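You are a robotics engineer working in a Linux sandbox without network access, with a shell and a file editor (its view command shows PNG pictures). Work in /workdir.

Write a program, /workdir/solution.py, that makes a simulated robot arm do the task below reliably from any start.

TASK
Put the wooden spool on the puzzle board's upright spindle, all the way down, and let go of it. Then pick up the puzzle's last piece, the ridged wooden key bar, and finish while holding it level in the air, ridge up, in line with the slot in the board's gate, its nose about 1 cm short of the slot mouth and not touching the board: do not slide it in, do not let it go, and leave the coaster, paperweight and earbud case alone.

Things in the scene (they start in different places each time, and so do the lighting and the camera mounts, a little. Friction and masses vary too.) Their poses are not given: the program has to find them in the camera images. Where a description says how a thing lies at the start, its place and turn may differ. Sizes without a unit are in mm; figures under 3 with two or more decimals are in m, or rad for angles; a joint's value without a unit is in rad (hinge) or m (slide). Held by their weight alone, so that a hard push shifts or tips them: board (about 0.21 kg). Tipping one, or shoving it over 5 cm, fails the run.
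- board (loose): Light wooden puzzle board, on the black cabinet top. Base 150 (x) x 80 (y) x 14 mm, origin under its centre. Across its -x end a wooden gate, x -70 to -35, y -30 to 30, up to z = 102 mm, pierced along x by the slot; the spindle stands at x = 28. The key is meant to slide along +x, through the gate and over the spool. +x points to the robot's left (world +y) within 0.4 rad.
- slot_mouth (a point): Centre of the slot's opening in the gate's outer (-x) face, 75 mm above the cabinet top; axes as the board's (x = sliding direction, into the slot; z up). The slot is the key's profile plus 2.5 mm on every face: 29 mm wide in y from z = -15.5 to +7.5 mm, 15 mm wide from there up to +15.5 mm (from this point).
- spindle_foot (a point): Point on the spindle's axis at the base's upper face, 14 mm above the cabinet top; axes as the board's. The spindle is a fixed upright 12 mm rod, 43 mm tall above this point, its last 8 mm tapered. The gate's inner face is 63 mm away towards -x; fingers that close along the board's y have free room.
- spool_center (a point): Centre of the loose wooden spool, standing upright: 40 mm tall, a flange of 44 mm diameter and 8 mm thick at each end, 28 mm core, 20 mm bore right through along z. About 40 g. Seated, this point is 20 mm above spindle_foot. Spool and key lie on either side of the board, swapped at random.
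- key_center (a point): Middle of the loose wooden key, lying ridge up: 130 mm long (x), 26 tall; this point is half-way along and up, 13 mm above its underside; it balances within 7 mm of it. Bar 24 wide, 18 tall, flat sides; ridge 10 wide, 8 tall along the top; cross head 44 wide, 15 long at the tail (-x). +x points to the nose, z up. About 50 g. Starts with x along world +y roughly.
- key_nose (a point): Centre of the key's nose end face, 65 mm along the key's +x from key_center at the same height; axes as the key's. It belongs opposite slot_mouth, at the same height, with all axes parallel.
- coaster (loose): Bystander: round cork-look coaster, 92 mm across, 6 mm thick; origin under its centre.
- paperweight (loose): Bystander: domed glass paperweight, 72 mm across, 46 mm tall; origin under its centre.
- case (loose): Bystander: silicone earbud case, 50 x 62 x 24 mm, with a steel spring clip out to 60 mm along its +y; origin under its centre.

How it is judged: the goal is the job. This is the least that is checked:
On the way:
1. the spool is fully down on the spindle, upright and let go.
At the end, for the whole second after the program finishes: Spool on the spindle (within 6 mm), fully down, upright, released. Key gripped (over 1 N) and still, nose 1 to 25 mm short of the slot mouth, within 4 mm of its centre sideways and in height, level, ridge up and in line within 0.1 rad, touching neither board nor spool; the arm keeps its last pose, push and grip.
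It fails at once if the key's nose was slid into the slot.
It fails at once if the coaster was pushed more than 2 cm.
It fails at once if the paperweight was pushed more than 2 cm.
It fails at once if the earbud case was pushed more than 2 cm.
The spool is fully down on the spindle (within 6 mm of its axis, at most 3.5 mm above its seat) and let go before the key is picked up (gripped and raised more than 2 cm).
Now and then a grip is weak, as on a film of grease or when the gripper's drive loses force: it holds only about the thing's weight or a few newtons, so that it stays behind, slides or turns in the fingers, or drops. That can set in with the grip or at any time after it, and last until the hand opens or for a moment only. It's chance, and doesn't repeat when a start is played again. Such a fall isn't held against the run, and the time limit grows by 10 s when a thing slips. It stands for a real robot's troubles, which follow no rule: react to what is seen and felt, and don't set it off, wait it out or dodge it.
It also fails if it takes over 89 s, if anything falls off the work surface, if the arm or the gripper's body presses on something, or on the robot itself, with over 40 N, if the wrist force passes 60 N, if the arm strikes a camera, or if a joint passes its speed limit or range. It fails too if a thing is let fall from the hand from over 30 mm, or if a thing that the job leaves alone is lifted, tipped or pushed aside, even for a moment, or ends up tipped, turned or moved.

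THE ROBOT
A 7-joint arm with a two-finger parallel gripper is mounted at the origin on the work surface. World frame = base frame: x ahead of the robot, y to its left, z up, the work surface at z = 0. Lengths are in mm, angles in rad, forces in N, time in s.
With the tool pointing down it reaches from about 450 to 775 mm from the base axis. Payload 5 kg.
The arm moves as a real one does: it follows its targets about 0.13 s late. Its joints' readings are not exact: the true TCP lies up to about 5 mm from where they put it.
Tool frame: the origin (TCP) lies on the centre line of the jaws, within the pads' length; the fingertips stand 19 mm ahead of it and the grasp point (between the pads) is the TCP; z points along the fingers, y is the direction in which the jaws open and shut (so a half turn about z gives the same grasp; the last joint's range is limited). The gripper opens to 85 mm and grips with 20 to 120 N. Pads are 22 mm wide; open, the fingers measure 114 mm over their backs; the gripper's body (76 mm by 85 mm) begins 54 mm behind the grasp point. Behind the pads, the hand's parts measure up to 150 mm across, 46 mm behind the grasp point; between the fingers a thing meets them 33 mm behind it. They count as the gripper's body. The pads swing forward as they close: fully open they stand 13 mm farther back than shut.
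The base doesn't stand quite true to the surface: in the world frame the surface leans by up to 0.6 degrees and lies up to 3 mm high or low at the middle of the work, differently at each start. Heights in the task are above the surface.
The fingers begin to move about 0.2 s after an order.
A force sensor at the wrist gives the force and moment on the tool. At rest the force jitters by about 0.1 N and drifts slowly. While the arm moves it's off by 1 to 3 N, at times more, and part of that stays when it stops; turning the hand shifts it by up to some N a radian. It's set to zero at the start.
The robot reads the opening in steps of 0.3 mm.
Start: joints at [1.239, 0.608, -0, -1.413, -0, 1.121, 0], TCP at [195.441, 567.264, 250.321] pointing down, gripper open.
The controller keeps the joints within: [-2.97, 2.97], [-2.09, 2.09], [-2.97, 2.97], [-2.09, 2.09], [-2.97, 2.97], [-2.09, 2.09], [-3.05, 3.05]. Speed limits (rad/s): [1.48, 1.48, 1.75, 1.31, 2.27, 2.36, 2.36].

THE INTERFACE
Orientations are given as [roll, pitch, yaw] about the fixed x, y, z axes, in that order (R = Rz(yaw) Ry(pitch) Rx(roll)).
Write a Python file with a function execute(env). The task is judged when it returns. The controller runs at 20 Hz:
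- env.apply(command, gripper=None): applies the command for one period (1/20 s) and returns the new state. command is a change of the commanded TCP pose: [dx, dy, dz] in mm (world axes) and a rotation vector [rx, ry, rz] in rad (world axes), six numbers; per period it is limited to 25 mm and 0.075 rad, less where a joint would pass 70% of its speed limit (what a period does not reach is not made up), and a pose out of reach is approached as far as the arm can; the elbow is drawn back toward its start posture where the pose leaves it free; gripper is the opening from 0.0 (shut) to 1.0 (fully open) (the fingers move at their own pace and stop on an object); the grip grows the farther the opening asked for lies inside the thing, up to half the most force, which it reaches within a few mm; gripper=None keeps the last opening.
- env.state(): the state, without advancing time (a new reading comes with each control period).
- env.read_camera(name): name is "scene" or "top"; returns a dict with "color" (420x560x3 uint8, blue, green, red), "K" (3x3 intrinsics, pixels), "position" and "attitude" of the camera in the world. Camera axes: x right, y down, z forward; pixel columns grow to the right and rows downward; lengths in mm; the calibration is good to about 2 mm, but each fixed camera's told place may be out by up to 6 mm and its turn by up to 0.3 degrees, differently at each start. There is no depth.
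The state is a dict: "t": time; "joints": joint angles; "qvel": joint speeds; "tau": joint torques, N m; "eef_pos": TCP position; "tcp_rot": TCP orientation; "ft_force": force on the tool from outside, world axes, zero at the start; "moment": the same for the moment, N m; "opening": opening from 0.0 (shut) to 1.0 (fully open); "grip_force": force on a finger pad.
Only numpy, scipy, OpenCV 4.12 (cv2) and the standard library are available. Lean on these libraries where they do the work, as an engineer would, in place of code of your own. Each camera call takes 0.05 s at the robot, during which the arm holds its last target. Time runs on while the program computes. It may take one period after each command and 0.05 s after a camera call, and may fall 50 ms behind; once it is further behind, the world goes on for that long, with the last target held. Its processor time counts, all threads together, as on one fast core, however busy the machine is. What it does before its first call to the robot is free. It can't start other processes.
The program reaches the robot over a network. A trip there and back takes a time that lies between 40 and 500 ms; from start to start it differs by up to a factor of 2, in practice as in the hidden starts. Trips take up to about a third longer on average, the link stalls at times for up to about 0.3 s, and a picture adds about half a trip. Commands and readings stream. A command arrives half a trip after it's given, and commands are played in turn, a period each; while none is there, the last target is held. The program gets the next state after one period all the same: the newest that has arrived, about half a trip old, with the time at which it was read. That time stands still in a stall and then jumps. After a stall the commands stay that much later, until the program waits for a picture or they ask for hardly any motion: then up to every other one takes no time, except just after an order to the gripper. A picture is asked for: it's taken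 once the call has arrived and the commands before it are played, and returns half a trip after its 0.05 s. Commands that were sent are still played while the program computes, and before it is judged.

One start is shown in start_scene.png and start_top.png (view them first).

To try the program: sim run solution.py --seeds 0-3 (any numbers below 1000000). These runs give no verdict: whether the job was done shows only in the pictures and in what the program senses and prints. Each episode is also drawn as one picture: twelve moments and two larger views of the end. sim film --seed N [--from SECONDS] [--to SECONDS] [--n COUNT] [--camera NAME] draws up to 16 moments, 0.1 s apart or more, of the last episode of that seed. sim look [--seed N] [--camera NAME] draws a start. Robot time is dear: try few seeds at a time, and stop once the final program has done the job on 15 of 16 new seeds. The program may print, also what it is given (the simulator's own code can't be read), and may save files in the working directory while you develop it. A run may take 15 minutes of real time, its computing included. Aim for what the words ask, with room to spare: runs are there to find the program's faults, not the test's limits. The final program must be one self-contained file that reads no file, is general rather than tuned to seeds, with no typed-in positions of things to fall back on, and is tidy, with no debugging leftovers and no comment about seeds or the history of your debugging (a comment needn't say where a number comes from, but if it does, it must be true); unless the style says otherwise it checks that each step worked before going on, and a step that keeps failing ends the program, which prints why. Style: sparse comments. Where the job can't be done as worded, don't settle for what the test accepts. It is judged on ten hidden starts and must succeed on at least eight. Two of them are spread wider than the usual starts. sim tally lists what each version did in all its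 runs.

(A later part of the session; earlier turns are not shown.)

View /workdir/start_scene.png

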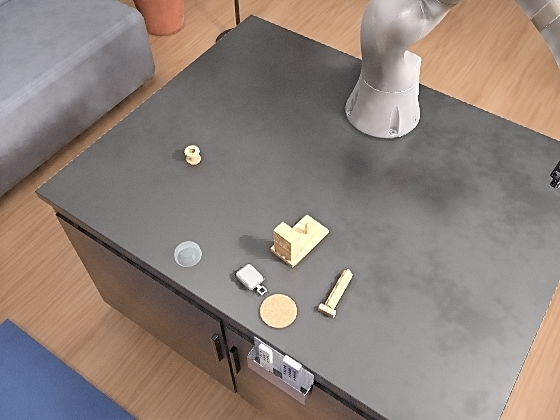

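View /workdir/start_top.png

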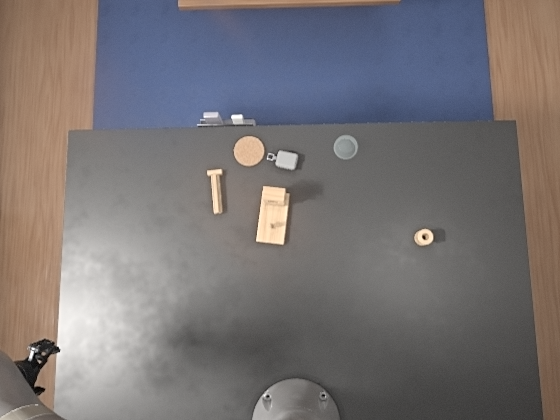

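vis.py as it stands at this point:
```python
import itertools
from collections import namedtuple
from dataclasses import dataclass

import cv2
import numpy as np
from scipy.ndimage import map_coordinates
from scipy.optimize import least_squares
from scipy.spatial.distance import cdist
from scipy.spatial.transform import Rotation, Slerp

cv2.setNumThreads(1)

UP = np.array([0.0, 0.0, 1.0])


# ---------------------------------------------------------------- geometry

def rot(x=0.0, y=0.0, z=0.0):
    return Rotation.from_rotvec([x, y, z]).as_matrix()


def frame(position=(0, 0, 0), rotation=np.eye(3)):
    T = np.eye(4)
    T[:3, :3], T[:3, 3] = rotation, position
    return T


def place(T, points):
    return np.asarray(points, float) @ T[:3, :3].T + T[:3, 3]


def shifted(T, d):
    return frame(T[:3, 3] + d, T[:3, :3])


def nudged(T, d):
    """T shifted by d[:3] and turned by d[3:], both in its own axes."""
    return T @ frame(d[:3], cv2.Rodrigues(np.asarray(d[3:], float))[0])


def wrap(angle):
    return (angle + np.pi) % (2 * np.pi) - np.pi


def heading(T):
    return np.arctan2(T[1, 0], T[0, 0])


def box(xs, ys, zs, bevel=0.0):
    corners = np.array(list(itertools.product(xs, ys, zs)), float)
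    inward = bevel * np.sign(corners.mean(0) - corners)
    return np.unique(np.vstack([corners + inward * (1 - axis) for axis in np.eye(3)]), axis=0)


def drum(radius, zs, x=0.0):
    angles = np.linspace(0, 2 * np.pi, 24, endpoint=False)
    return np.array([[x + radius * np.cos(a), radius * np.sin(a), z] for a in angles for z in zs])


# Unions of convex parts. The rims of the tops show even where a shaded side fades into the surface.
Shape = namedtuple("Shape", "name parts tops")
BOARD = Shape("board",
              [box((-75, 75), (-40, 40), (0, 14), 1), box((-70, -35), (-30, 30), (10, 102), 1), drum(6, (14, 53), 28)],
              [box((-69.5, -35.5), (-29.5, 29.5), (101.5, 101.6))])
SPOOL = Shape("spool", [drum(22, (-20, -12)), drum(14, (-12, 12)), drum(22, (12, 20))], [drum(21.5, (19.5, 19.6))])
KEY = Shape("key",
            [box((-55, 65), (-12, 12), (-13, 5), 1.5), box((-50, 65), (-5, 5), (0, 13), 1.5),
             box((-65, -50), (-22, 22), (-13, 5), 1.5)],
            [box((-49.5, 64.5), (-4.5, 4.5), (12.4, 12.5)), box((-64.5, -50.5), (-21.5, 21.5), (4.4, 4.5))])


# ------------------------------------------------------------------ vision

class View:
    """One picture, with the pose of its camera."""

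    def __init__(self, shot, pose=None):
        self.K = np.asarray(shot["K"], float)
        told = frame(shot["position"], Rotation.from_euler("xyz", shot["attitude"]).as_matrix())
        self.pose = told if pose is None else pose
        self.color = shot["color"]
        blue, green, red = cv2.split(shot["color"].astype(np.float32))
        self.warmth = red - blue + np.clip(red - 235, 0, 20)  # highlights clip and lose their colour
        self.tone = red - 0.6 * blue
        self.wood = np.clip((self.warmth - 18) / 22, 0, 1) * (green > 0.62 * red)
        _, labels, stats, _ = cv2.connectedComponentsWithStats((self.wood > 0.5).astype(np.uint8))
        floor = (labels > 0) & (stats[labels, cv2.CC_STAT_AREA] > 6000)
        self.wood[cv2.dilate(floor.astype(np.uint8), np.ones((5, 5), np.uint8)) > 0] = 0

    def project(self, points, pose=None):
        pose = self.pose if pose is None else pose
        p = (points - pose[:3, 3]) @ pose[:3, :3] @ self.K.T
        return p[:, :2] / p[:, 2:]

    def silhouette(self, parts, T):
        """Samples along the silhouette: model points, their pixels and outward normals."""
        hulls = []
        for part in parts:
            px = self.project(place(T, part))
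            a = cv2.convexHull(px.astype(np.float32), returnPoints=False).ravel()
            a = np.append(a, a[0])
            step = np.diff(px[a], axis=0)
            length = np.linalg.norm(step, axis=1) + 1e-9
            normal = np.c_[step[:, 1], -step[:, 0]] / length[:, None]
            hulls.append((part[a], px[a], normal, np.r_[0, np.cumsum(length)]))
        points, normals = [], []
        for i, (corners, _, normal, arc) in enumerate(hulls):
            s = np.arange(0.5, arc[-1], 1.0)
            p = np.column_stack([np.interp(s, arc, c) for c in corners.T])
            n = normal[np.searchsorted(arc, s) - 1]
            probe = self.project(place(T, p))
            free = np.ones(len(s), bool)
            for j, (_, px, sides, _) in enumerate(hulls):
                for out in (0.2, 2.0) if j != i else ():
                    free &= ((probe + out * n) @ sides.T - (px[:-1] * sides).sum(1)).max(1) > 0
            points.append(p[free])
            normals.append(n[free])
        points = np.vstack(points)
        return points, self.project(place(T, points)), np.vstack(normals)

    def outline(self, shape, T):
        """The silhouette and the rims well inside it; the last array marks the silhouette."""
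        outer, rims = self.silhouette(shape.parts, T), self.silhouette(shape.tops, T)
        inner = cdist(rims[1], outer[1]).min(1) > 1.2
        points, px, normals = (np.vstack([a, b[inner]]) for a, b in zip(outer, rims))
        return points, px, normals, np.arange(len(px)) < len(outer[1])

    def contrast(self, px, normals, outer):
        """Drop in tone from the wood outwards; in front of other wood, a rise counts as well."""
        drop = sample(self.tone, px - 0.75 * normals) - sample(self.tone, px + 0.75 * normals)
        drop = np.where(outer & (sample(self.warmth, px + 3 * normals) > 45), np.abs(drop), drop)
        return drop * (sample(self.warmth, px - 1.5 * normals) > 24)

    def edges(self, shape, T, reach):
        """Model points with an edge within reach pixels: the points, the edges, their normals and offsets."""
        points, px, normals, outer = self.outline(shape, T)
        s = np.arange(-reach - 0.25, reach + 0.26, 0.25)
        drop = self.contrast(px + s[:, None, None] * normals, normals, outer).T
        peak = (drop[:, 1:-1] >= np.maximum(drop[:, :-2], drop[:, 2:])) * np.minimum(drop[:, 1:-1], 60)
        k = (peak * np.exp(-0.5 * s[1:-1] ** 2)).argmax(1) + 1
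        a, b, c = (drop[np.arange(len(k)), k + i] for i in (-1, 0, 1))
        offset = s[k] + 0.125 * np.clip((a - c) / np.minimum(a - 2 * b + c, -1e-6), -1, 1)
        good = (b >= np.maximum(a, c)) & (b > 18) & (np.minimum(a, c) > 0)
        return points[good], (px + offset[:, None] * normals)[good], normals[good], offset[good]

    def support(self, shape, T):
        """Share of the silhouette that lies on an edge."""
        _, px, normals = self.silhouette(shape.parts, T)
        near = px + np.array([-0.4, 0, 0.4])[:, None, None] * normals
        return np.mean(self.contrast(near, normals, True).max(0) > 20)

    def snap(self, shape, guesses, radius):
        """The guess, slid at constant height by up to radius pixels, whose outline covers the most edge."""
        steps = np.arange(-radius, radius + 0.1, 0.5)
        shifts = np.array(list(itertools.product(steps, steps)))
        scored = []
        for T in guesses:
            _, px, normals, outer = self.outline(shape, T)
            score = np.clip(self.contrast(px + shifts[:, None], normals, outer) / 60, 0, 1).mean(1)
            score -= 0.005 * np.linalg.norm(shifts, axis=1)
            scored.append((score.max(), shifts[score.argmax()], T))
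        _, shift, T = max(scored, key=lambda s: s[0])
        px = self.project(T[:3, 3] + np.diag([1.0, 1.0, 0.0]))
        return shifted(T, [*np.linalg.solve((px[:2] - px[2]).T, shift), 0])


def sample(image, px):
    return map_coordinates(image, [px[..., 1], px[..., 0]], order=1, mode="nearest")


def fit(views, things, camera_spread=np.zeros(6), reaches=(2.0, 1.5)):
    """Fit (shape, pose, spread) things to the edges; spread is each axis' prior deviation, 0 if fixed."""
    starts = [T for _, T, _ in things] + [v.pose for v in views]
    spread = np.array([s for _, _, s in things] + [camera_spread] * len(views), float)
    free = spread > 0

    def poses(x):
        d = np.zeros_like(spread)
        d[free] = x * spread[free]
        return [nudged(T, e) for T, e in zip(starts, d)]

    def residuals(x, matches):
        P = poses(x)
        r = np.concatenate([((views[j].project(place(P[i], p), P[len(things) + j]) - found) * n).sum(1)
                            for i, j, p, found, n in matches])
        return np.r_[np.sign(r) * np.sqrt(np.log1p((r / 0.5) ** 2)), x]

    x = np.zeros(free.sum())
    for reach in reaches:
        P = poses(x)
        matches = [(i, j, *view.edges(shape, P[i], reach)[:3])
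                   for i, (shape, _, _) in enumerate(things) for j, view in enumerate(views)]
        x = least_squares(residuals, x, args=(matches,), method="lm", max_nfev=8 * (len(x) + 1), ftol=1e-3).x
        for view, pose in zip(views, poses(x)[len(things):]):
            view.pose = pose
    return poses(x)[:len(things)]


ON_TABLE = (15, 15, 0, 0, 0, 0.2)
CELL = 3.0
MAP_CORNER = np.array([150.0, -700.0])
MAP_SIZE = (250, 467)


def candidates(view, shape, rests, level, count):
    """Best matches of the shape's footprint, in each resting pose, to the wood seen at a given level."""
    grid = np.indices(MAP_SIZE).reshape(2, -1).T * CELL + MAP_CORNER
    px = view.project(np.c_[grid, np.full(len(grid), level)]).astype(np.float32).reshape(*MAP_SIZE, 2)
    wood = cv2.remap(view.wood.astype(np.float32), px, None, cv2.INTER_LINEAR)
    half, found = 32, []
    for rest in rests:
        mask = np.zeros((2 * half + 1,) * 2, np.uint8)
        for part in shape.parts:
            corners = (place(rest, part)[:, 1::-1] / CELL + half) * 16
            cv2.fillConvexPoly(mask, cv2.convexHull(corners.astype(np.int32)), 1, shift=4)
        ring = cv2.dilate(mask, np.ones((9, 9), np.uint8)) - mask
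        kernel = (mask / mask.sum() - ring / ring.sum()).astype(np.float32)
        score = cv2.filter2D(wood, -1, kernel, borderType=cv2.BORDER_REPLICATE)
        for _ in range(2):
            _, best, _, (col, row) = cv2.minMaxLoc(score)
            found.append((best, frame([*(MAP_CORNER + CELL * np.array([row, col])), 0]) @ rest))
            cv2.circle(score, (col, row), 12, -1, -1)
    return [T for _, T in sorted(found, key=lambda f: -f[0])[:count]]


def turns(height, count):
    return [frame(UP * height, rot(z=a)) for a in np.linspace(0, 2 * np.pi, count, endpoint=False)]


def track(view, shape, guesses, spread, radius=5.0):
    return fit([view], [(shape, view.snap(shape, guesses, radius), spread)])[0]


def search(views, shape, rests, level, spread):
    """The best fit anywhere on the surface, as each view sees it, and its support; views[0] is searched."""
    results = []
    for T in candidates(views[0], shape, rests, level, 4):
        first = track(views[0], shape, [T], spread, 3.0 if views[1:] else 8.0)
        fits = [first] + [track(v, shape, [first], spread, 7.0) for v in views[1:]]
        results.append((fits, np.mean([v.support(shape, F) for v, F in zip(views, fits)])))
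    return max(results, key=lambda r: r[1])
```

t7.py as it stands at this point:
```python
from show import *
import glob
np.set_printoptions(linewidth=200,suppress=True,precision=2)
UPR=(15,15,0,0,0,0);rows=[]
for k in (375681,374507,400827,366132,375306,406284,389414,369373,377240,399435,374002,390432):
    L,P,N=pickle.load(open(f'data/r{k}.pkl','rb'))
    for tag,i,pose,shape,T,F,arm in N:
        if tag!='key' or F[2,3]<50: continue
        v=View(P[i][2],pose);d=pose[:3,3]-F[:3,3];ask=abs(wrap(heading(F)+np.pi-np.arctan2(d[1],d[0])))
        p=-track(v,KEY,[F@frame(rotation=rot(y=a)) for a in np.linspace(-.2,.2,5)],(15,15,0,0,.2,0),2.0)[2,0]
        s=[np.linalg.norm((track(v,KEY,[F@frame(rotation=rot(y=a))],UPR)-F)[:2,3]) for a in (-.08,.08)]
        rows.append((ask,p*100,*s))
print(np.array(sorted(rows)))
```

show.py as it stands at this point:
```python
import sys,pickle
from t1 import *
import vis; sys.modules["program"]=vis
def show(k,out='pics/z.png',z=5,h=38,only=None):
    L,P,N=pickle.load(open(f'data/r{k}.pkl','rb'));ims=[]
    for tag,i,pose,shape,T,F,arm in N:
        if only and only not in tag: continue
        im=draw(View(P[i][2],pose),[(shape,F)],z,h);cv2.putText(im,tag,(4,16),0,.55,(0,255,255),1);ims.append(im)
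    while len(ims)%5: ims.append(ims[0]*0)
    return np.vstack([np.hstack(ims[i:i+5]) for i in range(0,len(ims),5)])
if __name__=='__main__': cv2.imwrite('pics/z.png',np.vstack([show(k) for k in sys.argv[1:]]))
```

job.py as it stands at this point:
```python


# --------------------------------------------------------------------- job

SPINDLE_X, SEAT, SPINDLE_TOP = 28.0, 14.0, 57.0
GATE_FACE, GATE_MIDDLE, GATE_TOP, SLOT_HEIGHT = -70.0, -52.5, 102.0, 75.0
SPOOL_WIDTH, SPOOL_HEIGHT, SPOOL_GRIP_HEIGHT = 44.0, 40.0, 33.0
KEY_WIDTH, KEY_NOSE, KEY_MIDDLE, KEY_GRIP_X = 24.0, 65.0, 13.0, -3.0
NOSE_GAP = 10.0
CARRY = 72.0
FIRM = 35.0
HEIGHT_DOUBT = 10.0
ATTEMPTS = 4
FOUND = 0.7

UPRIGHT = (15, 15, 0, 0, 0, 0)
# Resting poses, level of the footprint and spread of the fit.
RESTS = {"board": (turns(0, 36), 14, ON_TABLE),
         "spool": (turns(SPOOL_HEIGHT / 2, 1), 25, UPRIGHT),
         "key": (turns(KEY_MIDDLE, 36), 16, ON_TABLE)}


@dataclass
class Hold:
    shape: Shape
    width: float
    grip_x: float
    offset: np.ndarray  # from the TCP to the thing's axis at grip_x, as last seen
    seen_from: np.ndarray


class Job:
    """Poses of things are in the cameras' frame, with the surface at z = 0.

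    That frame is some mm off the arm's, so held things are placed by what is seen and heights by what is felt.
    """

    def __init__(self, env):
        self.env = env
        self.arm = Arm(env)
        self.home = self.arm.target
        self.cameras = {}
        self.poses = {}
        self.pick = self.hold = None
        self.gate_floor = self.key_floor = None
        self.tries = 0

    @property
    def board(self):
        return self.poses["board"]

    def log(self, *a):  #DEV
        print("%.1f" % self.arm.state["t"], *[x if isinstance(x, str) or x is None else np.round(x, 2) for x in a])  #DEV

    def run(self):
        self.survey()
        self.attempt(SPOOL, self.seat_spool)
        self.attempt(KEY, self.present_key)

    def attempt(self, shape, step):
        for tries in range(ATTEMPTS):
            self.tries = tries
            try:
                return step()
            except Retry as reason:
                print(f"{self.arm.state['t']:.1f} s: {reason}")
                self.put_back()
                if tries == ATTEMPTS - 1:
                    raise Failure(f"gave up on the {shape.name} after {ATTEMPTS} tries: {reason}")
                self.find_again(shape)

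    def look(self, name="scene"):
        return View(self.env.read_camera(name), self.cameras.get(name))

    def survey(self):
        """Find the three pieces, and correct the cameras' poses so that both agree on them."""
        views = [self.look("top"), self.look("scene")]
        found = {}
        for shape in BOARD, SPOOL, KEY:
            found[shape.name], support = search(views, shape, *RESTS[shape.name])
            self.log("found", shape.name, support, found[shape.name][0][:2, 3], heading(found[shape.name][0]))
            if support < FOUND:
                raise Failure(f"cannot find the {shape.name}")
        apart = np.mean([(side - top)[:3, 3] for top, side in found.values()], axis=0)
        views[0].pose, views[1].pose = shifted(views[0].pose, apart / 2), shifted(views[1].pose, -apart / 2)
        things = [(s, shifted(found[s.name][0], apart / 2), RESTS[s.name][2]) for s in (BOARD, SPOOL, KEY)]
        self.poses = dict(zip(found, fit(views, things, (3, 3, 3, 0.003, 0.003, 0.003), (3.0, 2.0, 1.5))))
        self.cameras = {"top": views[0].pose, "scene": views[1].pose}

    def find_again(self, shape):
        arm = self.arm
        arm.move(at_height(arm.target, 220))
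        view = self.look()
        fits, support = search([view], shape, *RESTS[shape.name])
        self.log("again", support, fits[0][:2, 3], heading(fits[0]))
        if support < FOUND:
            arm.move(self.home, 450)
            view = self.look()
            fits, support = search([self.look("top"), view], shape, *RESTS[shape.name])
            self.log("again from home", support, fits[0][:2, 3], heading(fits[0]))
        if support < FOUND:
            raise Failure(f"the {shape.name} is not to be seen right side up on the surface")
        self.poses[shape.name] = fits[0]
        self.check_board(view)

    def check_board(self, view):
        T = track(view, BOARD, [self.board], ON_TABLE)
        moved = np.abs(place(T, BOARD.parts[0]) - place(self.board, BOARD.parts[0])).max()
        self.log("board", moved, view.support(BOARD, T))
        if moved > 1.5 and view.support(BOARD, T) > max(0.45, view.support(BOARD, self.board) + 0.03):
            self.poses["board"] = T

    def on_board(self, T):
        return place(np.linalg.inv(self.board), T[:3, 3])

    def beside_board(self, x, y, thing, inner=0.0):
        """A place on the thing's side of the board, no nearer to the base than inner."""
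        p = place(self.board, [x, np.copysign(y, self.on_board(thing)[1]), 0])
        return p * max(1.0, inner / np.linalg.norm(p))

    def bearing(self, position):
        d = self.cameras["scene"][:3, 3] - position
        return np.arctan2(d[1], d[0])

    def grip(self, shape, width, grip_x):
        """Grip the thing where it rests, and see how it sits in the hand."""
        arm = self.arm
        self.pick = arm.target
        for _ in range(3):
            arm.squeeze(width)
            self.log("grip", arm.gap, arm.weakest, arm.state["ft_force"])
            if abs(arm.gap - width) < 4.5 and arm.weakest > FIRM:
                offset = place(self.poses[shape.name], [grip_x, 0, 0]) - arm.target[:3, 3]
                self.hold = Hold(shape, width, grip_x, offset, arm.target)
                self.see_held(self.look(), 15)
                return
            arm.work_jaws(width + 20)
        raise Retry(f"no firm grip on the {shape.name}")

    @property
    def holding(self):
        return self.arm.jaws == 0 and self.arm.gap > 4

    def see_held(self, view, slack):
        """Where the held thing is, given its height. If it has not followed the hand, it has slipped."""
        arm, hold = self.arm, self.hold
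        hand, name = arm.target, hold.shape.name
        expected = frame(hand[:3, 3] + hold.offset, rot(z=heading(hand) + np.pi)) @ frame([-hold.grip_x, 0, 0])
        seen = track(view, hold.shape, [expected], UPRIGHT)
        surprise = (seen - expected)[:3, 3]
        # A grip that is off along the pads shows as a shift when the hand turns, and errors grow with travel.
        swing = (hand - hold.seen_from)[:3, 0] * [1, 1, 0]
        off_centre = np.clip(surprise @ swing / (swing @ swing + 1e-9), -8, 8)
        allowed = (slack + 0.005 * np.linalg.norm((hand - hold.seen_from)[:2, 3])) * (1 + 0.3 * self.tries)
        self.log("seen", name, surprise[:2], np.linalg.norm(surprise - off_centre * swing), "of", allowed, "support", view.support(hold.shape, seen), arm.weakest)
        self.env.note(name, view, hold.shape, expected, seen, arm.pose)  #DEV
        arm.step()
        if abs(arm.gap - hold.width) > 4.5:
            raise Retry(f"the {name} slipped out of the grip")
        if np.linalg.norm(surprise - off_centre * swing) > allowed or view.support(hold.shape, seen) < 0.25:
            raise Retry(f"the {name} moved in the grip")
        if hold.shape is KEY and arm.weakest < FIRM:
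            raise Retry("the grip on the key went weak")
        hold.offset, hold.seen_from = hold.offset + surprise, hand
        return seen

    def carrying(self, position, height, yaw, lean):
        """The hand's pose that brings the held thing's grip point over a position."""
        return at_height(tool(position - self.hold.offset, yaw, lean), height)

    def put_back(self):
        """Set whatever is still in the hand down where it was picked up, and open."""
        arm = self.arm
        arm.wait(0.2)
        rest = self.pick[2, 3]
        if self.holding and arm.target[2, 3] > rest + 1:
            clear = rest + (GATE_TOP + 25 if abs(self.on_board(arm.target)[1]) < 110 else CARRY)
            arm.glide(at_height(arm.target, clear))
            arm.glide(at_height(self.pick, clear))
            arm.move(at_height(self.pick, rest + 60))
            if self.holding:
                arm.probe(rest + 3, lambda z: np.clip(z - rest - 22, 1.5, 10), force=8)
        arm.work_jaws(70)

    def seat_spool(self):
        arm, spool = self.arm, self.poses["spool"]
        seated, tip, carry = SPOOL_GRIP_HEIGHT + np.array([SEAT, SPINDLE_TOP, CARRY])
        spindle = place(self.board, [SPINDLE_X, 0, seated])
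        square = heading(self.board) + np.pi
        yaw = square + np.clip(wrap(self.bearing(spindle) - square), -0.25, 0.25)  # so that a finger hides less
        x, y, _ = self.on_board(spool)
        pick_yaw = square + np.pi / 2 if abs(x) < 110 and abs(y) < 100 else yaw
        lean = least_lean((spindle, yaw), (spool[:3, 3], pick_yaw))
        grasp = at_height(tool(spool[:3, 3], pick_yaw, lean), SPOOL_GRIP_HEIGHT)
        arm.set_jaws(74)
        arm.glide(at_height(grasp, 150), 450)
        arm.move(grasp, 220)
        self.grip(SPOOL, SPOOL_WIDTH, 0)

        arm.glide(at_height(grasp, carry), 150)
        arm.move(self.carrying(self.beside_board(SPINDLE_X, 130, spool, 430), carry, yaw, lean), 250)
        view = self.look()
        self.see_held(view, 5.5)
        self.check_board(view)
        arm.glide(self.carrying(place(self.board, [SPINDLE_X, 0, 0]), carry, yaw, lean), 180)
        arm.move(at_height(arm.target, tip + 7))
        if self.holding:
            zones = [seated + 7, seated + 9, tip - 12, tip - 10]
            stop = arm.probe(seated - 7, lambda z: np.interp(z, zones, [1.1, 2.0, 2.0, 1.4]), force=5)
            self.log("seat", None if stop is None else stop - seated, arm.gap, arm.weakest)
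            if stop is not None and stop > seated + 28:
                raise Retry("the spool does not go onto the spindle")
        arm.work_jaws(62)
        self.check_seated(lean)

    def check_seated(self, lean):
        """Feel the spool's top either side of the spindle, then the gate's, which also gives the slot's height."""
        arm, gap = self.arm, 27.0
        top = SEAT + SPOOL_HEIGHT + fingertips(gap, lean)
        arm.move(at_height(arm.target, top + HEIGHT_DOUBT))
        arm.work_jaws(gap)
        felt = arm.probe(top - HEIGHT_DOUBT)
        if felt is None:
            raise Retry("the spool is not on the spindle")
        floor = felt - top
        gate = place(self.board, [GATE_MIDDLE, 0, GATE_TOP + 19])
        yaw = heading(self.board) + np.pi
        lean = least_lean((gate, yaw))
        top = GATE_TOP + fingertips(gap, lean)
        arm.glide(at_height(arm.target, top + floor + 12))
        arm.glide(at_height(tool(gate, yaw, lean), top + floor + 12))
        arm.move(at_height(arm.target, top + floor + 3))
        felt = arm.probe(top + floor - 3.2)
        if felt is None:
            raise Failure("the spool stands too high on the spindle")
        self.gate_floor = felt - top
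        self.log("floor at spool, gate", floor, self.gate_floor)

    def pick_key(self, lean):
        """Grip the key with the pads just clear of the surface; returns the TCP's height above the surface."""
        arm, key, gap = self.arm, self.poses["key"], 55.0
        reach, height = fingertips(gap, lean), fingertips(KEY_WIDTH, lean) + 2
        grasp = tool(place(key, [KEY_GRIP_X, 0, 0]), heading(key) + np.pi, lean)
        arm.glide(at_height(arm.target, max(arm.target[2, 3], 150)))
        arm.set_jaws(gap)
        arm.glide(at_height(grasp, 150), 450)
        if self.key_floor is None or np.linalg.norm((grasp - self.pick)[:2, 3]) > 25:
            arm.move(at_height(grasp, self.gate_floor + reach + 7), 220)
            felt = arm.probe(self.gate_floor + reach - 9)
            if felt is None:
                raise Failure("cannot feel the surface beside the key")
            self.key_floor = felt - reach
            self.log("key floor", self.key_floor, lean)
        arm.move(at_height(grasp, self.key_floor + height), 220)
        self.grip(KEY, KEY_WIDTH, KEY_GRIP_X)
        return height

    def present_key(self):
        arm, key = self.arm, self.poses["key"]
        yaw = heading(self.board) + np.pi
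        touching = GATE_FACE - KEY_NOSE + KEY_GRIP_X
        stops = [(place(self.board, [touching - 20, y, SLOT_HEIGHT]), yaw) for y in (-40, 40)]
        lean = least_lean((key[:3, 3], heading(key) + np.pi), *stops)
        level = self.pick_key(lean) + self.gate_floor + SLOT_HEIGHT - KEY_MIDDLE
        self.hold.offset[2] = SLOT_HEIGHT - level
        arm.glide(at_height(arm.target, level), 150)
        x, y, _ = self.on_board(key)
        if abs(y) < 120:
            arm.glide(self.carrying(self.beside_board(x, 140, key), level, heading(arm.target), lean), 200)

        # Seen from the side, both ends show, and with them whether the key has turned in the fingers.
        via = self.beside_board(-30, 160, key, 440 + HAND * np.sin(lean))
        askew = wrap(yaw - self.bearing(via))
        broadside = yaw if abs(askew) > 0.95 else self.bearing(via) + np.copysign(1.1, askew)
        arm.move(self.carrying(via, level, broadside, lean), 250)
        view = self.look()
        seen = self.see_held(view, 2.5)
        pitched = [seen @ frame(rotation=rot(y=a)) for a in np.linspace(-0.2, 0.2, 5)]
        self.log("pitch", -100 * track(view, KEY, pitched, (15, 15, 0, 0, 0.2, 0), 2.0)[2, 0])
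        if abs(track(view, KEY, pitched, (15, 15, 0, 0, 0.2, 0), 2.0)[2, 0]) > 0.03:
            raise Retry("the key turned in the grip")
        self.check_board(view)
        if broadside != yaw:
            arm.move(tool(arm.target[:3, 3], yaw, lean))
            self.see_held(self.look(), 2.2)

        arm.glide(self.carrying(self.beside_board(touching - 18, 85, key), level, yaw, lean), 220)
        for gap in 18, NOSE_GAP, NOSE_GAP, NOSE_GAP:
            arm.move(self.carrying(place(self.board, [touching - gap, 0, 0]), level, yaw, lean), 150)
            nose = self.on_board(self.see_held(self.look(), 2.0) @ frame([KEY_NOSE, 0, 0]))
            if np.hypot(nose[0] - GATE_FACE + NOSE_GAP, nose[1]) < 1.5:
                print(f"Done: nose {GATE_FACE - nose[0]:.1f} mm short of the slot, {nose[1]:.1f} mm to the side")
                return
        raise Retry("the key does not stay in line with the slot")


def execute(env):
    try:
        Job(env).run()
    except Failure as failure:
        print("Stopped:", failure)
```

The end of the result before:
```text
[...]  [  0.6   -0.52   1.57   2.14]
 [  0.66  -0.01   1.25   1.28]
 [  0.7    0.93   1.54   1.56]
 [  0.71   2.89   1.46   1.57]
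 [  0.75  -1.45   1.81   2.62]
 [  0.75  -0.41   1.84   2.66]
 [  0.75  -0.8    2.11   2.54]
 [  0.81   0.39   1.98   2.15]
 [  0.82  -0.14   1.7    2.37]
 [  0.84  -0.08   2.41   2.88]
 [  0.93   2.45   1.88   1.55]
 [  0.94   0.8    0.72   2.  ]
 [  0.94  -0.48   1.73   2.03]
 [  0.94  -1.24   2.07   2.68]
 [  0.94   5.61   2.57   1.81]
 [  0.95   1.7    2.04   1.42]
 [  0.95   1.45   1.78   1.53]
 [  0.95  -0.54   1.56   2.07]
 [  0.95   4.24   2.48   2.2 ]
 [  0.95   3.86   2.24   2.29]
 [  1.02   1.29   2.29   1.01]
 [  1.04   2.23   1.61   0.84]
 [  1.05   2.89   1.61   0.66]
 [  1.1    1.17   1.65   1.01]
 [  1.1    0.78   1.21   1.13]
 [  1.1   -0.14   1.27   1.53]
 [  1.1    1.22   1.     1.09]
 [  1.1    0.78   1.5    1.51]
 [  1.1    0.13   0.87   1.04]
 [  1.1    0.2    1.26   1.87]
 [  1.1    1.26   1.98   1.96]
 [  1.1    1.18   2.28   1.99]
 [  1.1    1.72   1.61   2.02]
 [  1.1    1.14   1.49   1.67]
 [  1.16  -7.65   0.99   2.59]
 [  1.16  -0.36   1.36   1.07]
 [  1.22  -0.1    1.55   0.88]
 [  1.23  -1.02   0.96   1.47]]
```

```bash
cd /workdir; python3 - <<'E'
s=open('vis.py').read()
s=s.replace('Shape = namedtuple("Shape", "name parts tops")','Shape = namedtuple("Shape", "name parts tops up_to_x", defaults=[np.inf])')
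s=s.replace('''(4.4, 4.5))])

''','''(4.4, 4.5))])
KEY_HEAD = KEY._replace(up_to_x=-40)

''')
s=s.replace('''        return points, px, normals, np.arange(len(px)) < len(outer[1])
''','''        return [a[points[:, 0] < shape.up_to_x] for a in (points, px, normals, np.arange(len(px)) < len(outer[1]))]
''')
open('vis.py','w').write(s)
E
cat > t7.py <<'E'
from show import *
np.set_printoptions(linewidth=200,suppress=True,precision=1)
UPR=(15,15,0,0,0,0);S=[]
for k in (375681,374507,400827,366132,375306,406284,389414,369373,377240,399435,374002,390432):
    L,P,N=pickle.load(open(f'data/r{k}.pkl','rb'));o=[]
    for tag,i,pose,shape,T,F,arm in N:
        if tag!='key' or F[2,3]<50: continue
        v=View(P[i][2],pose);H=track(v,KEY_HEAD,[F],UPR,3.)
        S+=[np.linalg.norm((track(v,KEY_HEAD,[F@frame(rotation=rot(y=a))],UPR,3.)-H)[:2,3]) for a in (-.08,.08)]
        o.append((H-F)[:2,3])
    print(k,*o)
print(np.percentile(S,[0,10,50,90,100]))
E
OMP_NUM_THREADS=1 python3 t7.py
```

```text
375681 [-0.4 -0.1] [-0.1  0.1] [ 0.  -0.2] [ 0. -0.]
374507 [-0.2 -0.3] [-0.  -0.2] [-0.1 -0.4] [-0.  -0.1]
400827 [-0.1  0.1] [  1.6 -11.9] [-0.   0.1] [-0.3  0.6]
366132 [1.  1.4] [ 0.1 -0.1] [ 0.1 -0.1] [-0.4 -0.1]
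375306 [-1.3 -0.4] [-0.4 -0.1] [-0.5 -1.1] [-0.4 -0.5]
406284 [-0.6 -0.5] [-0.  -0.2] [-0.1 -0.3] [ 0.  -0.3]
389414 [ 0.1 -0.2] [-0.1 -0.4] [-0.1  0.3] [-0.   0.1]
369373 [-1.1 -0.2] [-0.9 -0.7] [-0.5 -0.4]
377240 [-0.3 -0.6] [0. 0.] [-0.1 -0.1] [-0.  -0.1]
399435 [-0.  -0.5] [ 0.1 -0.3] [ 0.2 -0. ] [0.1 0. ]
374002 [-0.2 -1. ] [-0.  -0.8] [-0.3 -1.2] [-0.2 -1.1] [-0.1 -0.9] [-0.5 -1.3] [-0.5 -1.1]
390432 [-0.2 -0.3] [ 0.1 -0.1] [0.1 0. ] [0.1 0. ]
[ 1.8  2.2  2.9  3.5 14.8]
```

```bash
cd /workdir; python3 - <<'E'
s=open('vis.py').read()
s=s.replace('Shape = namedtuple("Shape", "name parts tops up_to_x", defaults=[np.inf])','Shape = namedtuple("Shape", "name parts tops")')
s=s.replace('KEY_HEAD = KEY._replace(up_to_x=-40)\n','')
s=s.replace('''        return [a[points[:, 0] < shape.up_to_x] for a in (points, px, normals, np.arange(len(px)) < len(outer[1]))]
''','''        return points, px, normals, np.arange(len(px)) < len(outer[1])
''')
open('vis.py','w').write(s)
E
sed -i 's/^import vis; sys/import vis; vis.Shape.__new__.__defaults__=None; sys/' show.py
cat > t7.py <<'E'
from show import *
np.set_printoptions(linewidth=200,suppress=True,precision=1)
UPR=(15,15,0,0,0,0);S=[]
for k in (375681,374507,400827,366132,375306,406284,389414,369373,377240,399435,374002,390432):
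    L,P,N=pickle.load(open(f'data/r{k}.pkl','rb'));o=[]
    for tag,i,pose,shape,T,F,arm in N[-2:]:
        v=View(P[i][2],pose);d=pose[:3,3]-F[:3,3];ask=abs(wrap(heading(F)+np.pi-np.arctan2(d[1],d[0])))
        s=[];q=[]
        for a in (-.25,-.12,-.07,0,.07,.12,.25):
            E=F@frame(rotation=rot(y=a));G=track(v,KEY,[E],UPR);s.append(np.linalg.norm((G-F)[:2,3]))
            # pitch alone about the grip, the position held near where it is expected
            H=fit([v],[(KEY,v.snap(KEY,[E@frame(rotation=rot(y=b)) for b in np.arange(-.3,.31,.03)],0.5),(.7,.7,0,0,.2,0))])[0]
            q.append(100*(-H[2,0]-a))
        print('%.2f'%ask,np.array(s),np.array(q))
E
OMP_NUM_THREADS=1 python3 t7.py
```

```text
0.42 [6.4 3.4 1.9 0.  2.7 4.9 9.3] [ 23.    9.7   5.   -2.3  -9.  -14.3 -27. ]
0.42 [6.  3.2 2.  0.  3.1 4.8 8.1] [ 21.1   8.2   3.1  -3.8 -11.  -15.8 -29. ]
0.71 [3.3 1.7 1.3 0.  1.3 2.5 6.4] [ 27.2  14.7   9.2   2.7  -5.   -9.3 -23. ]
0.70 [3.8 2.  1.3 0.  1.4 2.6 6.5] [ 27.5  12.7   9.5   0.7  -4.4 -11.3 -22.4]
0.50 [6.8 3.4 2.  0.  2.3 4.1 9.6] [ 25.2  14.5   7.2   2.5  -4.8  -9.5 -22.8]
0.49 [7.2 3.4 2.1 0.1 2.  3.9 9.2] [ 27.9  14.9   9.9   2.9  -7.2  -9.1 -25.2]
1.23 [4.6 2.2 0.9 0.  1.2 2.6 4.4] [ 24.  11.   6.  -1.  -8. -13. -26.]
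1.22 [4.7 2.7 1.3 0.  0.7 2.1 5.4] [ 24.9  11.9   6.9  -0.1  -7.1 -12.1 -25.1]
0.94 [4.6 1.7 0.5 0.  1.9 1.7 3.1] [ 25.5  12.4   7.5   0.4  -6.3 -11.6 -24.3]
0.93 [5.3 2.8 1.8 0.  1.2 3.1 3. ] [ 27.6  14.5   9.6   2.5  -4.5  -9.5 -22.5]
0.75 [3.6 2.7 1.7 0.  2.  3.9 7. ] [ 24.6  11.6   6.6  -0.4  -7.4 -12.4 -25.4]
0.75 [4.1 2.9 1.6 0.  2.1 3.9 7.5] [ 23.8  10.5   5.8  -1.5  -8.3 -13.5 -26.3]
0.36 [4.7 2.9 1.8 0.  2.  3.7 8.5] [ 23.   10.1   5.   -1.9  -8.5 -13.9 -26.5]
0.36 [4.8 2.9 1.8 0.  2.1 3.7 8.7] [ 22.8   9.7   4.8  -2.3  -9.1 -14.3 -27.1]
1.05 [4.4 2.6 1.5 0.  0.6 1.3 3.5] [ 27.8  14.9   9.8   2.9  -4.1  -9.1 -22.1]
1.04 [5.1 2.4 1.4 0.  0.6 1.8 4.2] [ 26.9  14.5   8.9   2.5  -4.5  -9.5 -22.5]
0.60 [3.4 2.2 1.4 0.  1.9 3.3 7.4] [ 24.5  11.8   6.5  -0.2  -7.4 -12.2 -25.4]
0.60 [3.9 2.5 1.5 0.  1.7 3.  7.1] [ 25.2  11.9   7.2  -0.1  -6.6 -12.1 -24.6]
0.82 [6.3 2.8 1.4 0.  2.  3.7 8.6] [ 24.6  11.9   6.6  -0.1  -7.2 -12.1 -25.2]
0.81 [7.2 3.2 1.7 0.  1.8 3.5 8.1] [ 25.3  12.4   7.3   0.4  -6.3 -11.6 -24.3]
0.95 [5.3 4.2 2.3 0.  1.8 3.7 8.8] [ 28.5  15.2  10.5   3.2  -3.5  -8.8 -21.5]
0.94 [5.3 3.5 2.3 0.  1.6 3.6 8.7] [ 29.4  16.8  11.4   4.8  -2.4  -7.2 -20.4]
0.95 [4.7 2.  1.3 0.  1.7 3.5 8.1] [ 24.4  11.5   6.4  -0.5  -7.6 -12.5 -25.6]
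0.94 [4.4 2.2 1.5 0.  1.7 3.3 8.5] [ 24.4  11.5   6.4  -0.5  -7.5 -12.5 -25.5]
```

```bash
cd /workdir; cat > t7.py <<'E'
from show import *
np.set_printoptions(linewidth=200,suppress=True,precision=1)
def pit(v,E,rad,sig):
    return -100*fit([v],[(KEY,v.snap(KEY,[E@frame(rotation=rot(y=b)) for b in np.arange(-.3,.31,.03)],rad),(sig,sig,0,0,.2,0))])[0][2,0]
for k in (375681,374507,400827,366132,375306,406284,389414,369373,377240,399435,374002,390432):
    L,P,N=pickle.load(open(f'data/r{k}.pkl','rb'));o=[]
    for tag,i,pose,shape,T,F,arm in N[-2:]:
        v=View(P[i][2],pose);d=pose[:3,3]-F[:3,3];ask=abs(wrap(heading(F)+np.pi-np.arctan2(d[1],d[0])))
        t=time.process_time()
        print(k,'%.2f'%ask,(F-T)[:2,3],np.array([pit(v,T,r,s) for r,s in ((0,.5),(.5,.7),(1,1.5))]),np.array([pit(v,F,r,s) for r,s in ((0,.5),(.5,.7))]),'%.2f'%(time.process_time()-t))
E
OMP_NUM_THREADS=1 python3 t7.py
```

```text
375681 0.42 [-0.8  1. ] [-0.9  1.5  0.6] [-1.7 -2.3] 0.16
375681 0.42 [ 0.  -0.1] [-2.6 -3.8 -6.9] [-2.7 -3.8] 0.16
374507 0.71 [ 1.8 -0.2] [-0.6  2.7  3. ] [1.9 2.7] 0.19
374507 0.70 [-0.  -0.1] [0.6 0.7 0.9] [0.5 0.7] 0.18
400827 0.50 [ 1.2 -0. ] [-2.7  1.3  1.8] [-0.   2.5] 0.19
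400827 0.49 [ 0.2 -0.3] [-0.1  2.7  2.4] [-0.1  2.9] 0.18
366132 1.23 [-0.1  0.6] [-1. -1. -1.] [-1. -1.] 0.16
366132 1.22 [-0.1  0.2] [-0.1 -0.1 -0.1] [-0.1 -0.1] 0.16
375306 0.94 [1.3 1. ] [0.9 0.5 0.6] [0.4 0.4] 0.15
375306 0.93 [-0.4 -0.3] [2.8 2.8 2.8] [2.5 2.5] 0.15
406284 0.75 [-1.5  0.1] [ 0.4  0.1 -0.2] [-0.3 -0.4] 0.16
406284 0.75 [ 0.1 -0.1] [-1.3 -1.3 -1.4] [-1.4 -1.5] 0.16
389414 0.36 [ 0.2 -1.1] [ 0.1 -0.6 -2.3] [-1.4 -1.9] 0.16
389414 0.36 [-0.2 -0.3] [-0.7 -1.3 -3.5] [-1.5 -2.3] 0.19
369373 1.05 [ 0.8 -0.6] [3.6 2.8 2.8] [2.9 2.9] 0.18
369373 1.04 [ 0.3 -0. ] [2.2 2.3 2.5] [2.5 2.5] 0.16
377240 0.60 [-1.1 -0.1] [2.  1.6 0.3] [-0.4 -0.2] 0.16
377240 0.60 [0.2 0.2] [-0.6 -0.4 -0.1] [-0.  -0.1] 0.24
399435 0.82 [1.4 0.2] [-1.1 -0.2 -0.2] [-0.1 -0.1] 0.17
399435 0.81 [ 0.2 -0.1] [0.2 0.3 0.4] [0.3 0.4] 0.16
374002 0.95 [ 3.  -0.5] [2.8 2.8 4.3] [3.1 3.2] 0.16
374002 0.94 [-0.1  0.1] [4.3 4.4 5.3] [4.2 4.8] 0.17
390432 0.95 [1.4 1.3] [-1.9 -0.8 -0.7] [-0.5 -0.5] 0.17
390432 0.94 [-0.1  0.2] [-0.5 -0.5 -0.5] [-0.5 -0.5] 0.16
```

```bash
cd /workdir; python3 - <<'E'
def sub(s,a,b):
    assert s.count(a)==1,(s.count(a),a)
    return s.replace(a,b)
s=open('job.py').read()
s=sub(s,'''    def see_held(self, view, slack):''','''    def held_pose(self):
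        """Where the held thing is if it has followed the hand since it was last seen."""
        hand, hold = self.arm.target, self.hold
        return frame(hand[:3, 3] + hold.offset, rot(z=heading(hand) + np.pi)) @ frame([-hold.grip_x, 0, 0])

    def see_held(self, view, slack):''')
s=sub(s,'''        hand, name = arm.target, hold.shape.name
        expected = frame(hand[:3, 3] + hold.offset, rot(z=heading(hand) + np.pi)) @ frame([-hold.grip_x, 0, 0])
''','''        hand, name, expected = arm.target, hold.shape.name, self.held_pose()
''')
s=sub(s,"-8, 8)","-12, 12)")
s=sub(s,'''    def carrying(''','''    def check_level(self, view, key, limit):
        guesses = [key @ frame(rotation=rot(y=a)) for a in np.linspace(-0.3, 0.3, 21)]
        pitch = -track(view, KEY, guesses, (0.5, 0.5, 0, 0, 0.2, 0), 0.0)[2, 0]
        self.log("pitch", 100 * pitch)
        if abs(pitch) > limit + 0.01 * self.tries:
            raise Retry("the key turned in the grip")

    def carrying(''')
a=s.index("        seen = self.see_held(view, 2.5)");b=s.index("        self.check_board(view)\n        if broadside")
s=s[:a]+"        self.check_level(view, self.see_held(view, 2.8), 0.035)\n"+s[b:]
s=sub(s,"abs(askew) > 0.95 else self.bearing(via) + np.copysign(1.1, askew)","abs(askew) > 1.05 else self.bearing(via) + np.copysign(1.2, askew)")
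s=sub(s,"self.look(), 2.2)","self.look(), 2.5)")
s=sub(s,'''            nose = self.on_board(self.see_held(self.look(), 2.0) @ frame([KEY_NOSE, 0, 0]))
''','''            view = self.look()
            self.check_level(view, self.held_pose(), 0.055)
            nose = self.on_board(self.see_held(view, 2.6) @ frame([KEY_NOSE, 0, 0]))
''')
open('job.py','w').write(s)
E
cat > check.py <<'E'


_run = Job.run
def _checked(self):
    _run(self)
    arm, B = self.arm, self.board
    fin = arm.target
    arm.glide(shifted(fin, UP * 48))
    arm.move(shifted(fin, UP * 44 + B[:3, 0] * 20)); arm.wait(.5)
    h = arm.probe(fin[2, 3] + 35, lambda z: .4, 1.0)
    self.log("CHECK nose z error", 40 - (h - fin[2, 3]))
    arm.glide(shifted(fin, UP * 48))
    side = shifted(fin, B[:3, 1] * 46.5)
    arm.glide(shifted(side, UP * 48)); arm.glide(side)
    arm.move(shifted(side, B[:3, 0] * 20)); arm.wait(.7)
    f0 = arm.state["ft_force"] @ B[:3, 1]
    for i in range(120):
        arm.step(shifted(arm.target, -B[:3, 1] * .08))
        if arm.state["ft_force"] @ B[:3, 1] - f0 > .55: break
    self.log("CHECK nose y error", 42 - (arm.pose - fin)[:3, 3] @ B[:3, 1], i)
Job.run = _checked
E
cat vis.py arm.py job.py check.py tail.py > dev.py; sim run dev.py --seeds 18,9,12,20 | grep -v -E "drawn|found|grip [24]|board"
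```

```text
seed 18: ran (84.33 s, 3.17 s of it while the program computed)
  peaks (forces smoothed over 0.04 s; joint_speed as a share of its limit): {'wrist_N': 26.42, 'joint_speed': 0.48}
  printed:
    7.1 seen spool [-1.22 -2.78] 3.03 of 15.0 support 0.61 59.75
    9.9 seen spool [0.01 0.82] 0.82 of 6.21 support 0.7 59.75
    25.1 seat -2.6 41.39 59.75
    33.7 floor at spool, gate 3.5 4.45
    41.4 key floor 2.56 0.0
    43.4 seen key [-0.74  3.04] 3.12 of 15.0 support 0.64 58.59
    47.0 seen key [ 0.28 -9.4 ] 1.87 of 4.54 support 0.82 19.8
    47.3 s: the grip on the key went weak
    58.8 again 1.0 [ 411.25 -401.44] -2.89
    63.7 seen key [-0.13  3.44] 3.44 of 19.5 support 0.63 58.6
    67.3 seen key [ -0.1 -10.1] 1.66 of 5.88 support 0.77 58.6
    67.8 pitch 2.09
    69.0 seen key [0.79 2.37] 0.37 of 3.25 support 0.74 58.6
    71.9 pitch 2.94
    71.9 seen key [ 2.91 -0.42] 2.94 of 4.73 support 0.64 58.6
    73.0 pitch 3.21
    73.0 seen key [-0.01  0.11] 0.11 of 3.45 support 0.66 58.6
    Done: nose 10.0 mm short of the slot, -0.1 mm to the side
    77.3 CHECK nose z error -1.13
    82.9 CHECK nose y error -1.39 43
    log 374002
seed 9: ran (62.88 s, 2.15 s of it while the program computed)
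  peaks (forces smoothed over 0.04 s; joint_speed as a share of its limit): {'wrist_N': 22.36, 'joint_speed': 0.49}
  printed:
    7.0 seen spool [ 0.92 -2.67] 2.82 of 15.0 support 0.74 58.96
    9.7 seen spool [-1.34  1.71] 2.18 of 6.35 support 0.87 58.96
    20.6 seat 1.3 41.09 58.96
    29.1 floor at spool, gate 1.6 1.46
    35.2 key floor 3.04 0.16
    37.5 seen key [0.3  0.26] 0.39 of 15.0 support 0.76 58.29
    41.0 seen key [2.38 0.05] 2.13 of 4.58 support 0.78 58.29
    41.3 pitch -0.53
    42.6 seen key [-0.11  2.05] 0.24 of 2.5 support 0.43 58.29
    45.5 pitch 2.66
    45.5 seen key [ 0.67 -1.71] 1.84 of 3.6 support 0.46 58.29
    46.6 pitch -4.19
    46.6 seen key [ 0.15 -0.02] 0.15 of 2.64 support 0.46 58.29
    Done: nose 10.1 mm short of the slot, 0.0 mm to the side
    51.9 CHECK nose z error 0.46
    61.4 CHECK nose y error 4.64 119
    log 383552
seed 12: ran (66.63 s, 2.09 s of it while the program computed)
  peaks (forces smoothed over 0.04 s; joint_speed as a share of its limit): {'wrist_N': 26.81, 'joint_speed': 0.47}
  printed:
    8.5 seen spool [0.04 0.16] 0.17 of 15.0 support 0.69 59.05
    11.9 seen spool [ 1.66 -0.1 ] 1.66 of 7.0 support 0.86 59.05
    26.5 seat -1.64 40.79 59.05
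    35.5 floor at spool, gate 2.85 3.84
    43.8 key floor 0.43 0.0
    46.0 seen key [-0.04  0.42] 0.42 of 15.0 support 0.62 58.52
    49.3 seen key [-0.86 -1.72] 0.16 of 4.25 support 0.77 58.41
    49.8 pitch 1.89
    51.1 seen key [-1.    0.81] 1.27 of 2.5 support 0.59 58.41
    53.9 pitch -0.91
    53.9 seen key [1.14 0.99] 1.51 of 3.62 support 0.59 58.41
    55.0 pitch 2.11
    55.0 seen key [-0.54 -0.33] 0.63 of 2.64 support 0.61 58.41
    Done: nose 9.6 mm short of the slot, 0.5 mm to the side
    59.8 CHECK nose z error -0.79
    65.2 CHECK nose y error -1.82 38
    log 375306
seed 20: ran (56.65 s, 2.05 s of it while the program computed)
  peaks (forces smoothed over 0.04 s; joint_speed as a share of its limit): {'wrist_N': 30.19, 'joint_speed': 0.49}
  printed:
    6.4 seen spool [ 2.21 -7.3 ] 7.63 of 15.0 support 0.94 59.35
    9.3 seen spool [-0.39  1.17] 1.24 of 6.56 support 0.85 59.35
    19.3 seat 2.4 41.09 59.35
    27.1 floor at spool, gate 3.63 4.57
    34.4 key floor 4.36 0.0
    38.6 seen key [-4.46 -7.85] 9.03 of 15.0 support 0.78 58.48
    41.3 seen key [ 1.4  -0.08] 1.29 of 3.76 support 0.78 58.48
    41.5 pitch 0.08
    42.6 seen key [1.07 0.69] 0.92 of 2.5 support 0.51 58.48
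    45.4 pitch -1.57
    45.4 seen key [ 0.76 -0.25] 0.79 of 3.61 support 0.53 58.48
    46.4 pitch -0.98
    46.4 seen key [-0.02 -0.  ] 0.02 of 2.64 support 0.48 58.48
    Done: nose 10.0 mm short of the slot, 0.0 mm to the side
    50.4 CHECK nose z error -0.85
    55.3 CHECK nose y error -2.59 27
    log 388839
4 run
```

```bash
cd /workdir; python3 - <<'E'
from show import *
np.set_printoptions(linewidth=220,suppress=True,precision=2)
for k in (374002,383552,375306,388839):
    L,P,N=pickle.load(open(f'data/r{k}.pkl','rb'))
    fin=N[-1][6];By=N[-1][5][:3,1]
    y=(L[:,1:4]-fin[:3,3])@By;f=L[:,4:7]@By
    i=np.where((L[:,0]>L[-1,0]-7)&(y<46.55)&(y>36)&(abs(L[:,3]-fin[2,3])<.3)&((L[:,1:4]-fin[:3,3])@N[-1][5][:3,0]>19))[0]
    i=i[::-1][::3][::-1];print(k);print(y[i]);print(f[i])
E
```

```text
374002
[46.44 46.46 46.47 46.48 46.46 46.45 46.46 46.41 46.19 45.97 45.73 45.5  45.26 45.02 44.78 44.53 44.31 44.05 43.82 43.58 43.34]
[-0.59 -0.66 -0.6  -0.54 -0.52 -0.57 -0.43 -0.68 -0.49 -0.41 -0.45 -0.51 -0.49 -0.32 -0.34 -0.5  -0.44 -0.22 -0.29 -0.36  0.02]
383552
[46.51 46.46 46.45 46.44 46.45 46.45 46.46 46.39 46.16 45.97 45.69 45.45 45.22 44.97 44.74 44.49 44.26 44.01 43.78 43.53 43.46 43.13 43.03 42.6  42.3  42.08 41.83 41.58 41.4  41.15 40.95 40.7  40.47 40.22 39.98 39.75
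 39.51 39.27 39.05 38.8  38.7  38.35 38.08 37.81 37.59 37.32]
[0.45 0.57 0.54 0.66 0.55 0.77 0.71 0.54 0.84 0.61 0.46 0.7  0.72 0.54 0.6  0.69 0.6  0.72 0.76 0.52 0.66 0.64 0.64 0.86 0.4  0.1  0.24 0.19 0.59 0.64 0.73 0.69 0.88 0.76 0.63 0.75 0.6  0.78 0.89 0.95 0.62 0.89 0.95
 1.18 1.11 1.16]
375306
[46.48 46.51 46.52 46.52 46.51 46.51 46.52 46.52 46.45 46.25 46.03 45.75 45.5  45.3  45.03 44.8  44.56 44.32 44.09 43.83]
[-0.06 -0.81 -1.07 -0.79 -0.83 -0.77 -0.67 -0.77 -0.58 -0.72 -0.57 -0.7  -0.64 -0.29 -0.3  -0.64 -0.54 -0.39 -0.22 -0.04]
388839
[46.5  46.49 46.47 46.48 46.48 46.48 46.48 46.26 46.04 45.79 45.58 45.32 45.06 44.82 44.59]
[ 0.05  0.02 -0.15 -0.17 -0.16 -0.11 -0.1  -0.24 -0.16 -0.22 -0.11 -0.21 -0.09 -0.05  0.4 ]
```

```bash
cd /workdir; python3 - <<'E'
s=open('check.py').read()
a=s.index("    arm.move(shifted(fin, UP * 44");b=s.index("    side =")
s=s[:a]+s[b:]
a=s.index("    f0 =");b=s.index("Job.run = _")
s=s[:a]+'''    arm.move(shifted(arm.target, -B[:3, 1] * 10.5), 12)
    arm.move(shifted(side, B[:3, 1] * 30)); arm.move(shifted(arm.target, UP * 150))
    v = self.look(); T = track(v, BOARD, [B @ frame([0, -2, 0], rot(z=a)) for a in (0, .03, .06)], ON_TABLE)
    self.log("CHECK nose y error", 6 + place(np.linalg.inv(B) @ T, [-65, 30, 0])[1] - 30, v.support(BOARD, T))
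'''+s[b:]
s+='''
_step = Arm.step
def _inject(self, T=None):
    env = self.env; k = int(env.P[0][2]['position'][0] * 1000); p = self.target[:3, 3]; keep = self.jaws
    n = getattr(self, 'n', 0)
    spool, key = 38 < self.gap < 46 and keep == 0, 20 < self.gap < 26 and keep == 0
    go = {406284: spool and p[2] > 100 and p[1] > -120, 377240: spool and 90 < p[2] < 94 and p[1] > 100,
          399435: key and p[2] > 70 and p[1] > -220, 390432: key and p[2] > 70 and p[0] > 700}.get(k)
    if (go and n == 0) or 0 < n < 5:
        if n == 0: print('INJECT', self.state['t'], p); self.w = (44.6 if spool else 24.5 if k == 399435 else 24.12) / 85
        self.n = n + 1; self.jaws = self.w
    _step(self, T); self.jaws = keep
Arm.step = _inject
'''
open('check.py','w').write(s)
E
cat vis.py arm.py job.py check.py tail.py > dev.py; sim run dev.py --seeds 13,16,17,19 | grep -v -E "found|grip [24]|board"
```

```text
seed 13: ran (18.53 s, 2.3 s of it while the program computed)
  peaks (forces smoothed over 0.04 s; joint_speed as a share of its limit): {'wrist_N': 7.96, 'joint_speed': 0.47}
  printed:
    8.0 seen spool [-0.93 -4.36] 4.46 of 15.0 support 0.59 59.47
    INJECT 10.05 [ 544.71690498 -114.09658653  105.        ]
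    11.2 seen spool [0. 0.] 0.0 of 6.87 support 0.0 0.0
    11.5 s: the spool slipped out of the grip
    13.9 again 0.63 [ 476.88 -119.45] 0.0
    16.6 again from home 0.64 [ 480.64 -119.14] 0.0
    Stopped: the spool is not to be seen right side up on the surface
    log 406284
seed 16: ran (25.72 s, 2.14 s of it while the program computed)
  peaks (forces smoothed over 0.04 s; joint_speed as a share of its limit): {'wrist_N': 20.0, 'joint_speed': 0.48}
  printed:
    9.9 seen spool [-0.27 -1.16] 1.19 of 15.0 support 0.79 59.15
    13.1 seen spool [ 1.61 -0.31] 1.64 of 6.83 support 0.94 59.15
    INJECT 15.7417 [439.98873985 162.3204673   93.85922946]
    19.4 seat 32.93 -0.0 0.0
    19.4 s: the spool does not go onto the spindle
    21.8 again 0.33 [613.25 293.2 ] 0.0
    24.0 again from home 0.39 [592.5  287.79] 0.0
    Stopped: the spool is not to be seen right side up on the surface
    log 377240
seed 17: ran (73.17 s, 3.02 s of it while the program computed)
  peaks (forces smoothed over 0.04 s; joint_speed as a share of its limit): {'wrist_N': 20.43, 'joint_speed': 0.49}
  printed:
    6.9 seen spool [ 4.59 -3.65] 5.87 of 15.0 support 0.68 59.04
    9.6 seen spool [-4.9   1.29] 5.06 of 6.12 support 0.69 59.04
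    22.4 seat -1.85 41.39 59.04
    30.6 floor at spool, gate 4.26 4.81
    38.5 key floor 0.66 0.04
    40.7 seen key [ 0.57 -0.4 ] 0.7 of 15.0 support 0.49 58.56
    INJECT 42.6917 [ 571.71093298 -210.91781871   88.20296364]
    43.8 seen key [ 7.75 -7.16] 8.93 of 4.05 support 0.12 0.0
    44.1 s: the key slipped out of the grip
    46.6 again 1.0 [ 598.7  -170.08] 2.8
    53.3 key floor 2.36 0.04
    55.4 seen key [-1.2 -3.7] 3.89 of 19.5 support 0.72 58.69
    57.9 seen key [-0.83 -0.84] 0.43 of 4.12 support 0.69 58.51
    58.4 pitch 0.34
    59.5 seen key [0.52 0.75] 0.28 of 3.25 support 0.52 58.51
    62.6 pitch -1.47
    62.6 seen key [1.67 0.42] 1.72 of 4.71 support 0.51 58.51
    63.8 pitch 0.85
    63.8 seen key [0.03 0.01] 0.04 of 3.44 support 0.5 58.51
    Done: nose 10.0 mm short of the slot, -0.0 mm to the side
    71.5 CHECK nose y error 0.06 0.89
    log 399435
seed 19: stopped at 89.00 s: out of time (89.0 s, 2.66 s of it while the program computed)
  peaks (forces smoothed over 0.04 s; joint_speed as a share of its limit): {'wrist_N': 25.45, 'joint_speed': 0.53}
  printed:
    6.3 seen spool [-1.33 -4.72] 4.91 of 15.0 support 0.67 57.88
    9.6 seen spool [0.67 1.33] 1.49 of 6.71 support 0.56 57.88
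    21.6 seat 2.18 41.09 57.88
    29.2 floor at spool, gate 4.0 4.64
    37.0 key floor 0.36 0.12
    39.2 seen key [ 1.44 -4.54] 4.76 of 15.0 support 0.47 58.38
    42.3 seen key [-1.88 -3.76] 0.58 of 4.04 support 0.72 58.36
    42.7 pitch 0.29
    43.7 seen key [0.8  0.94] 0.27 of 2.5 support 0.52 58.36
    INJECT 44.8417 [701.7663274   40.36086762  88.79172137]
    46.7 pitch -30.08
    46.7 s: the key turned in the grip
    49.1 again 0.96 [750.5  114.76] 2.87
    55.0 key floor 4.62 0.12
    57.3 seen key [-1.75 -8.72] 8.89 of 19.5 support 0.59 58.7
    60.9 seen key [-3.69 -2.53] 2.25 of 4.81 support 0.7 58.66
    61.2 pitch 0.14
    62.4 seen key [1.07 0.8 ] 0.57 of 3.25 support 0.52 58.66
    65.4 pitch -13.55
    65.4 s: the key turned in the grip
    74.9 again 0.98 [748.59 105.86] 2.87
    79.5 seen key [-2.04 -8.82] 9.05 of 24.0 support 0.6 58.7
    83.1 seen key [-3.39 -2.35] 2.06 of 5.87 support 0.72 58.65
    83.4 pitch 0.24
    84.5 seen key [0.72 0.84] 0.25 of 4.0 support 0.53 58.65
    87.5 pitch -13.03
    87.5 s: the key turned in the grip
    log 390432
seed 13 drawn, picture: /workdir/pics/film_37_13.png
seed 16 drawn, picture: /workdir/pics/film_37_16.png
seed 17 drawn, picture: /workdir/pics/film_37_17.png
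seed 19 drawn, picture: /workdir/pics/film_37_19.png
4 run
```

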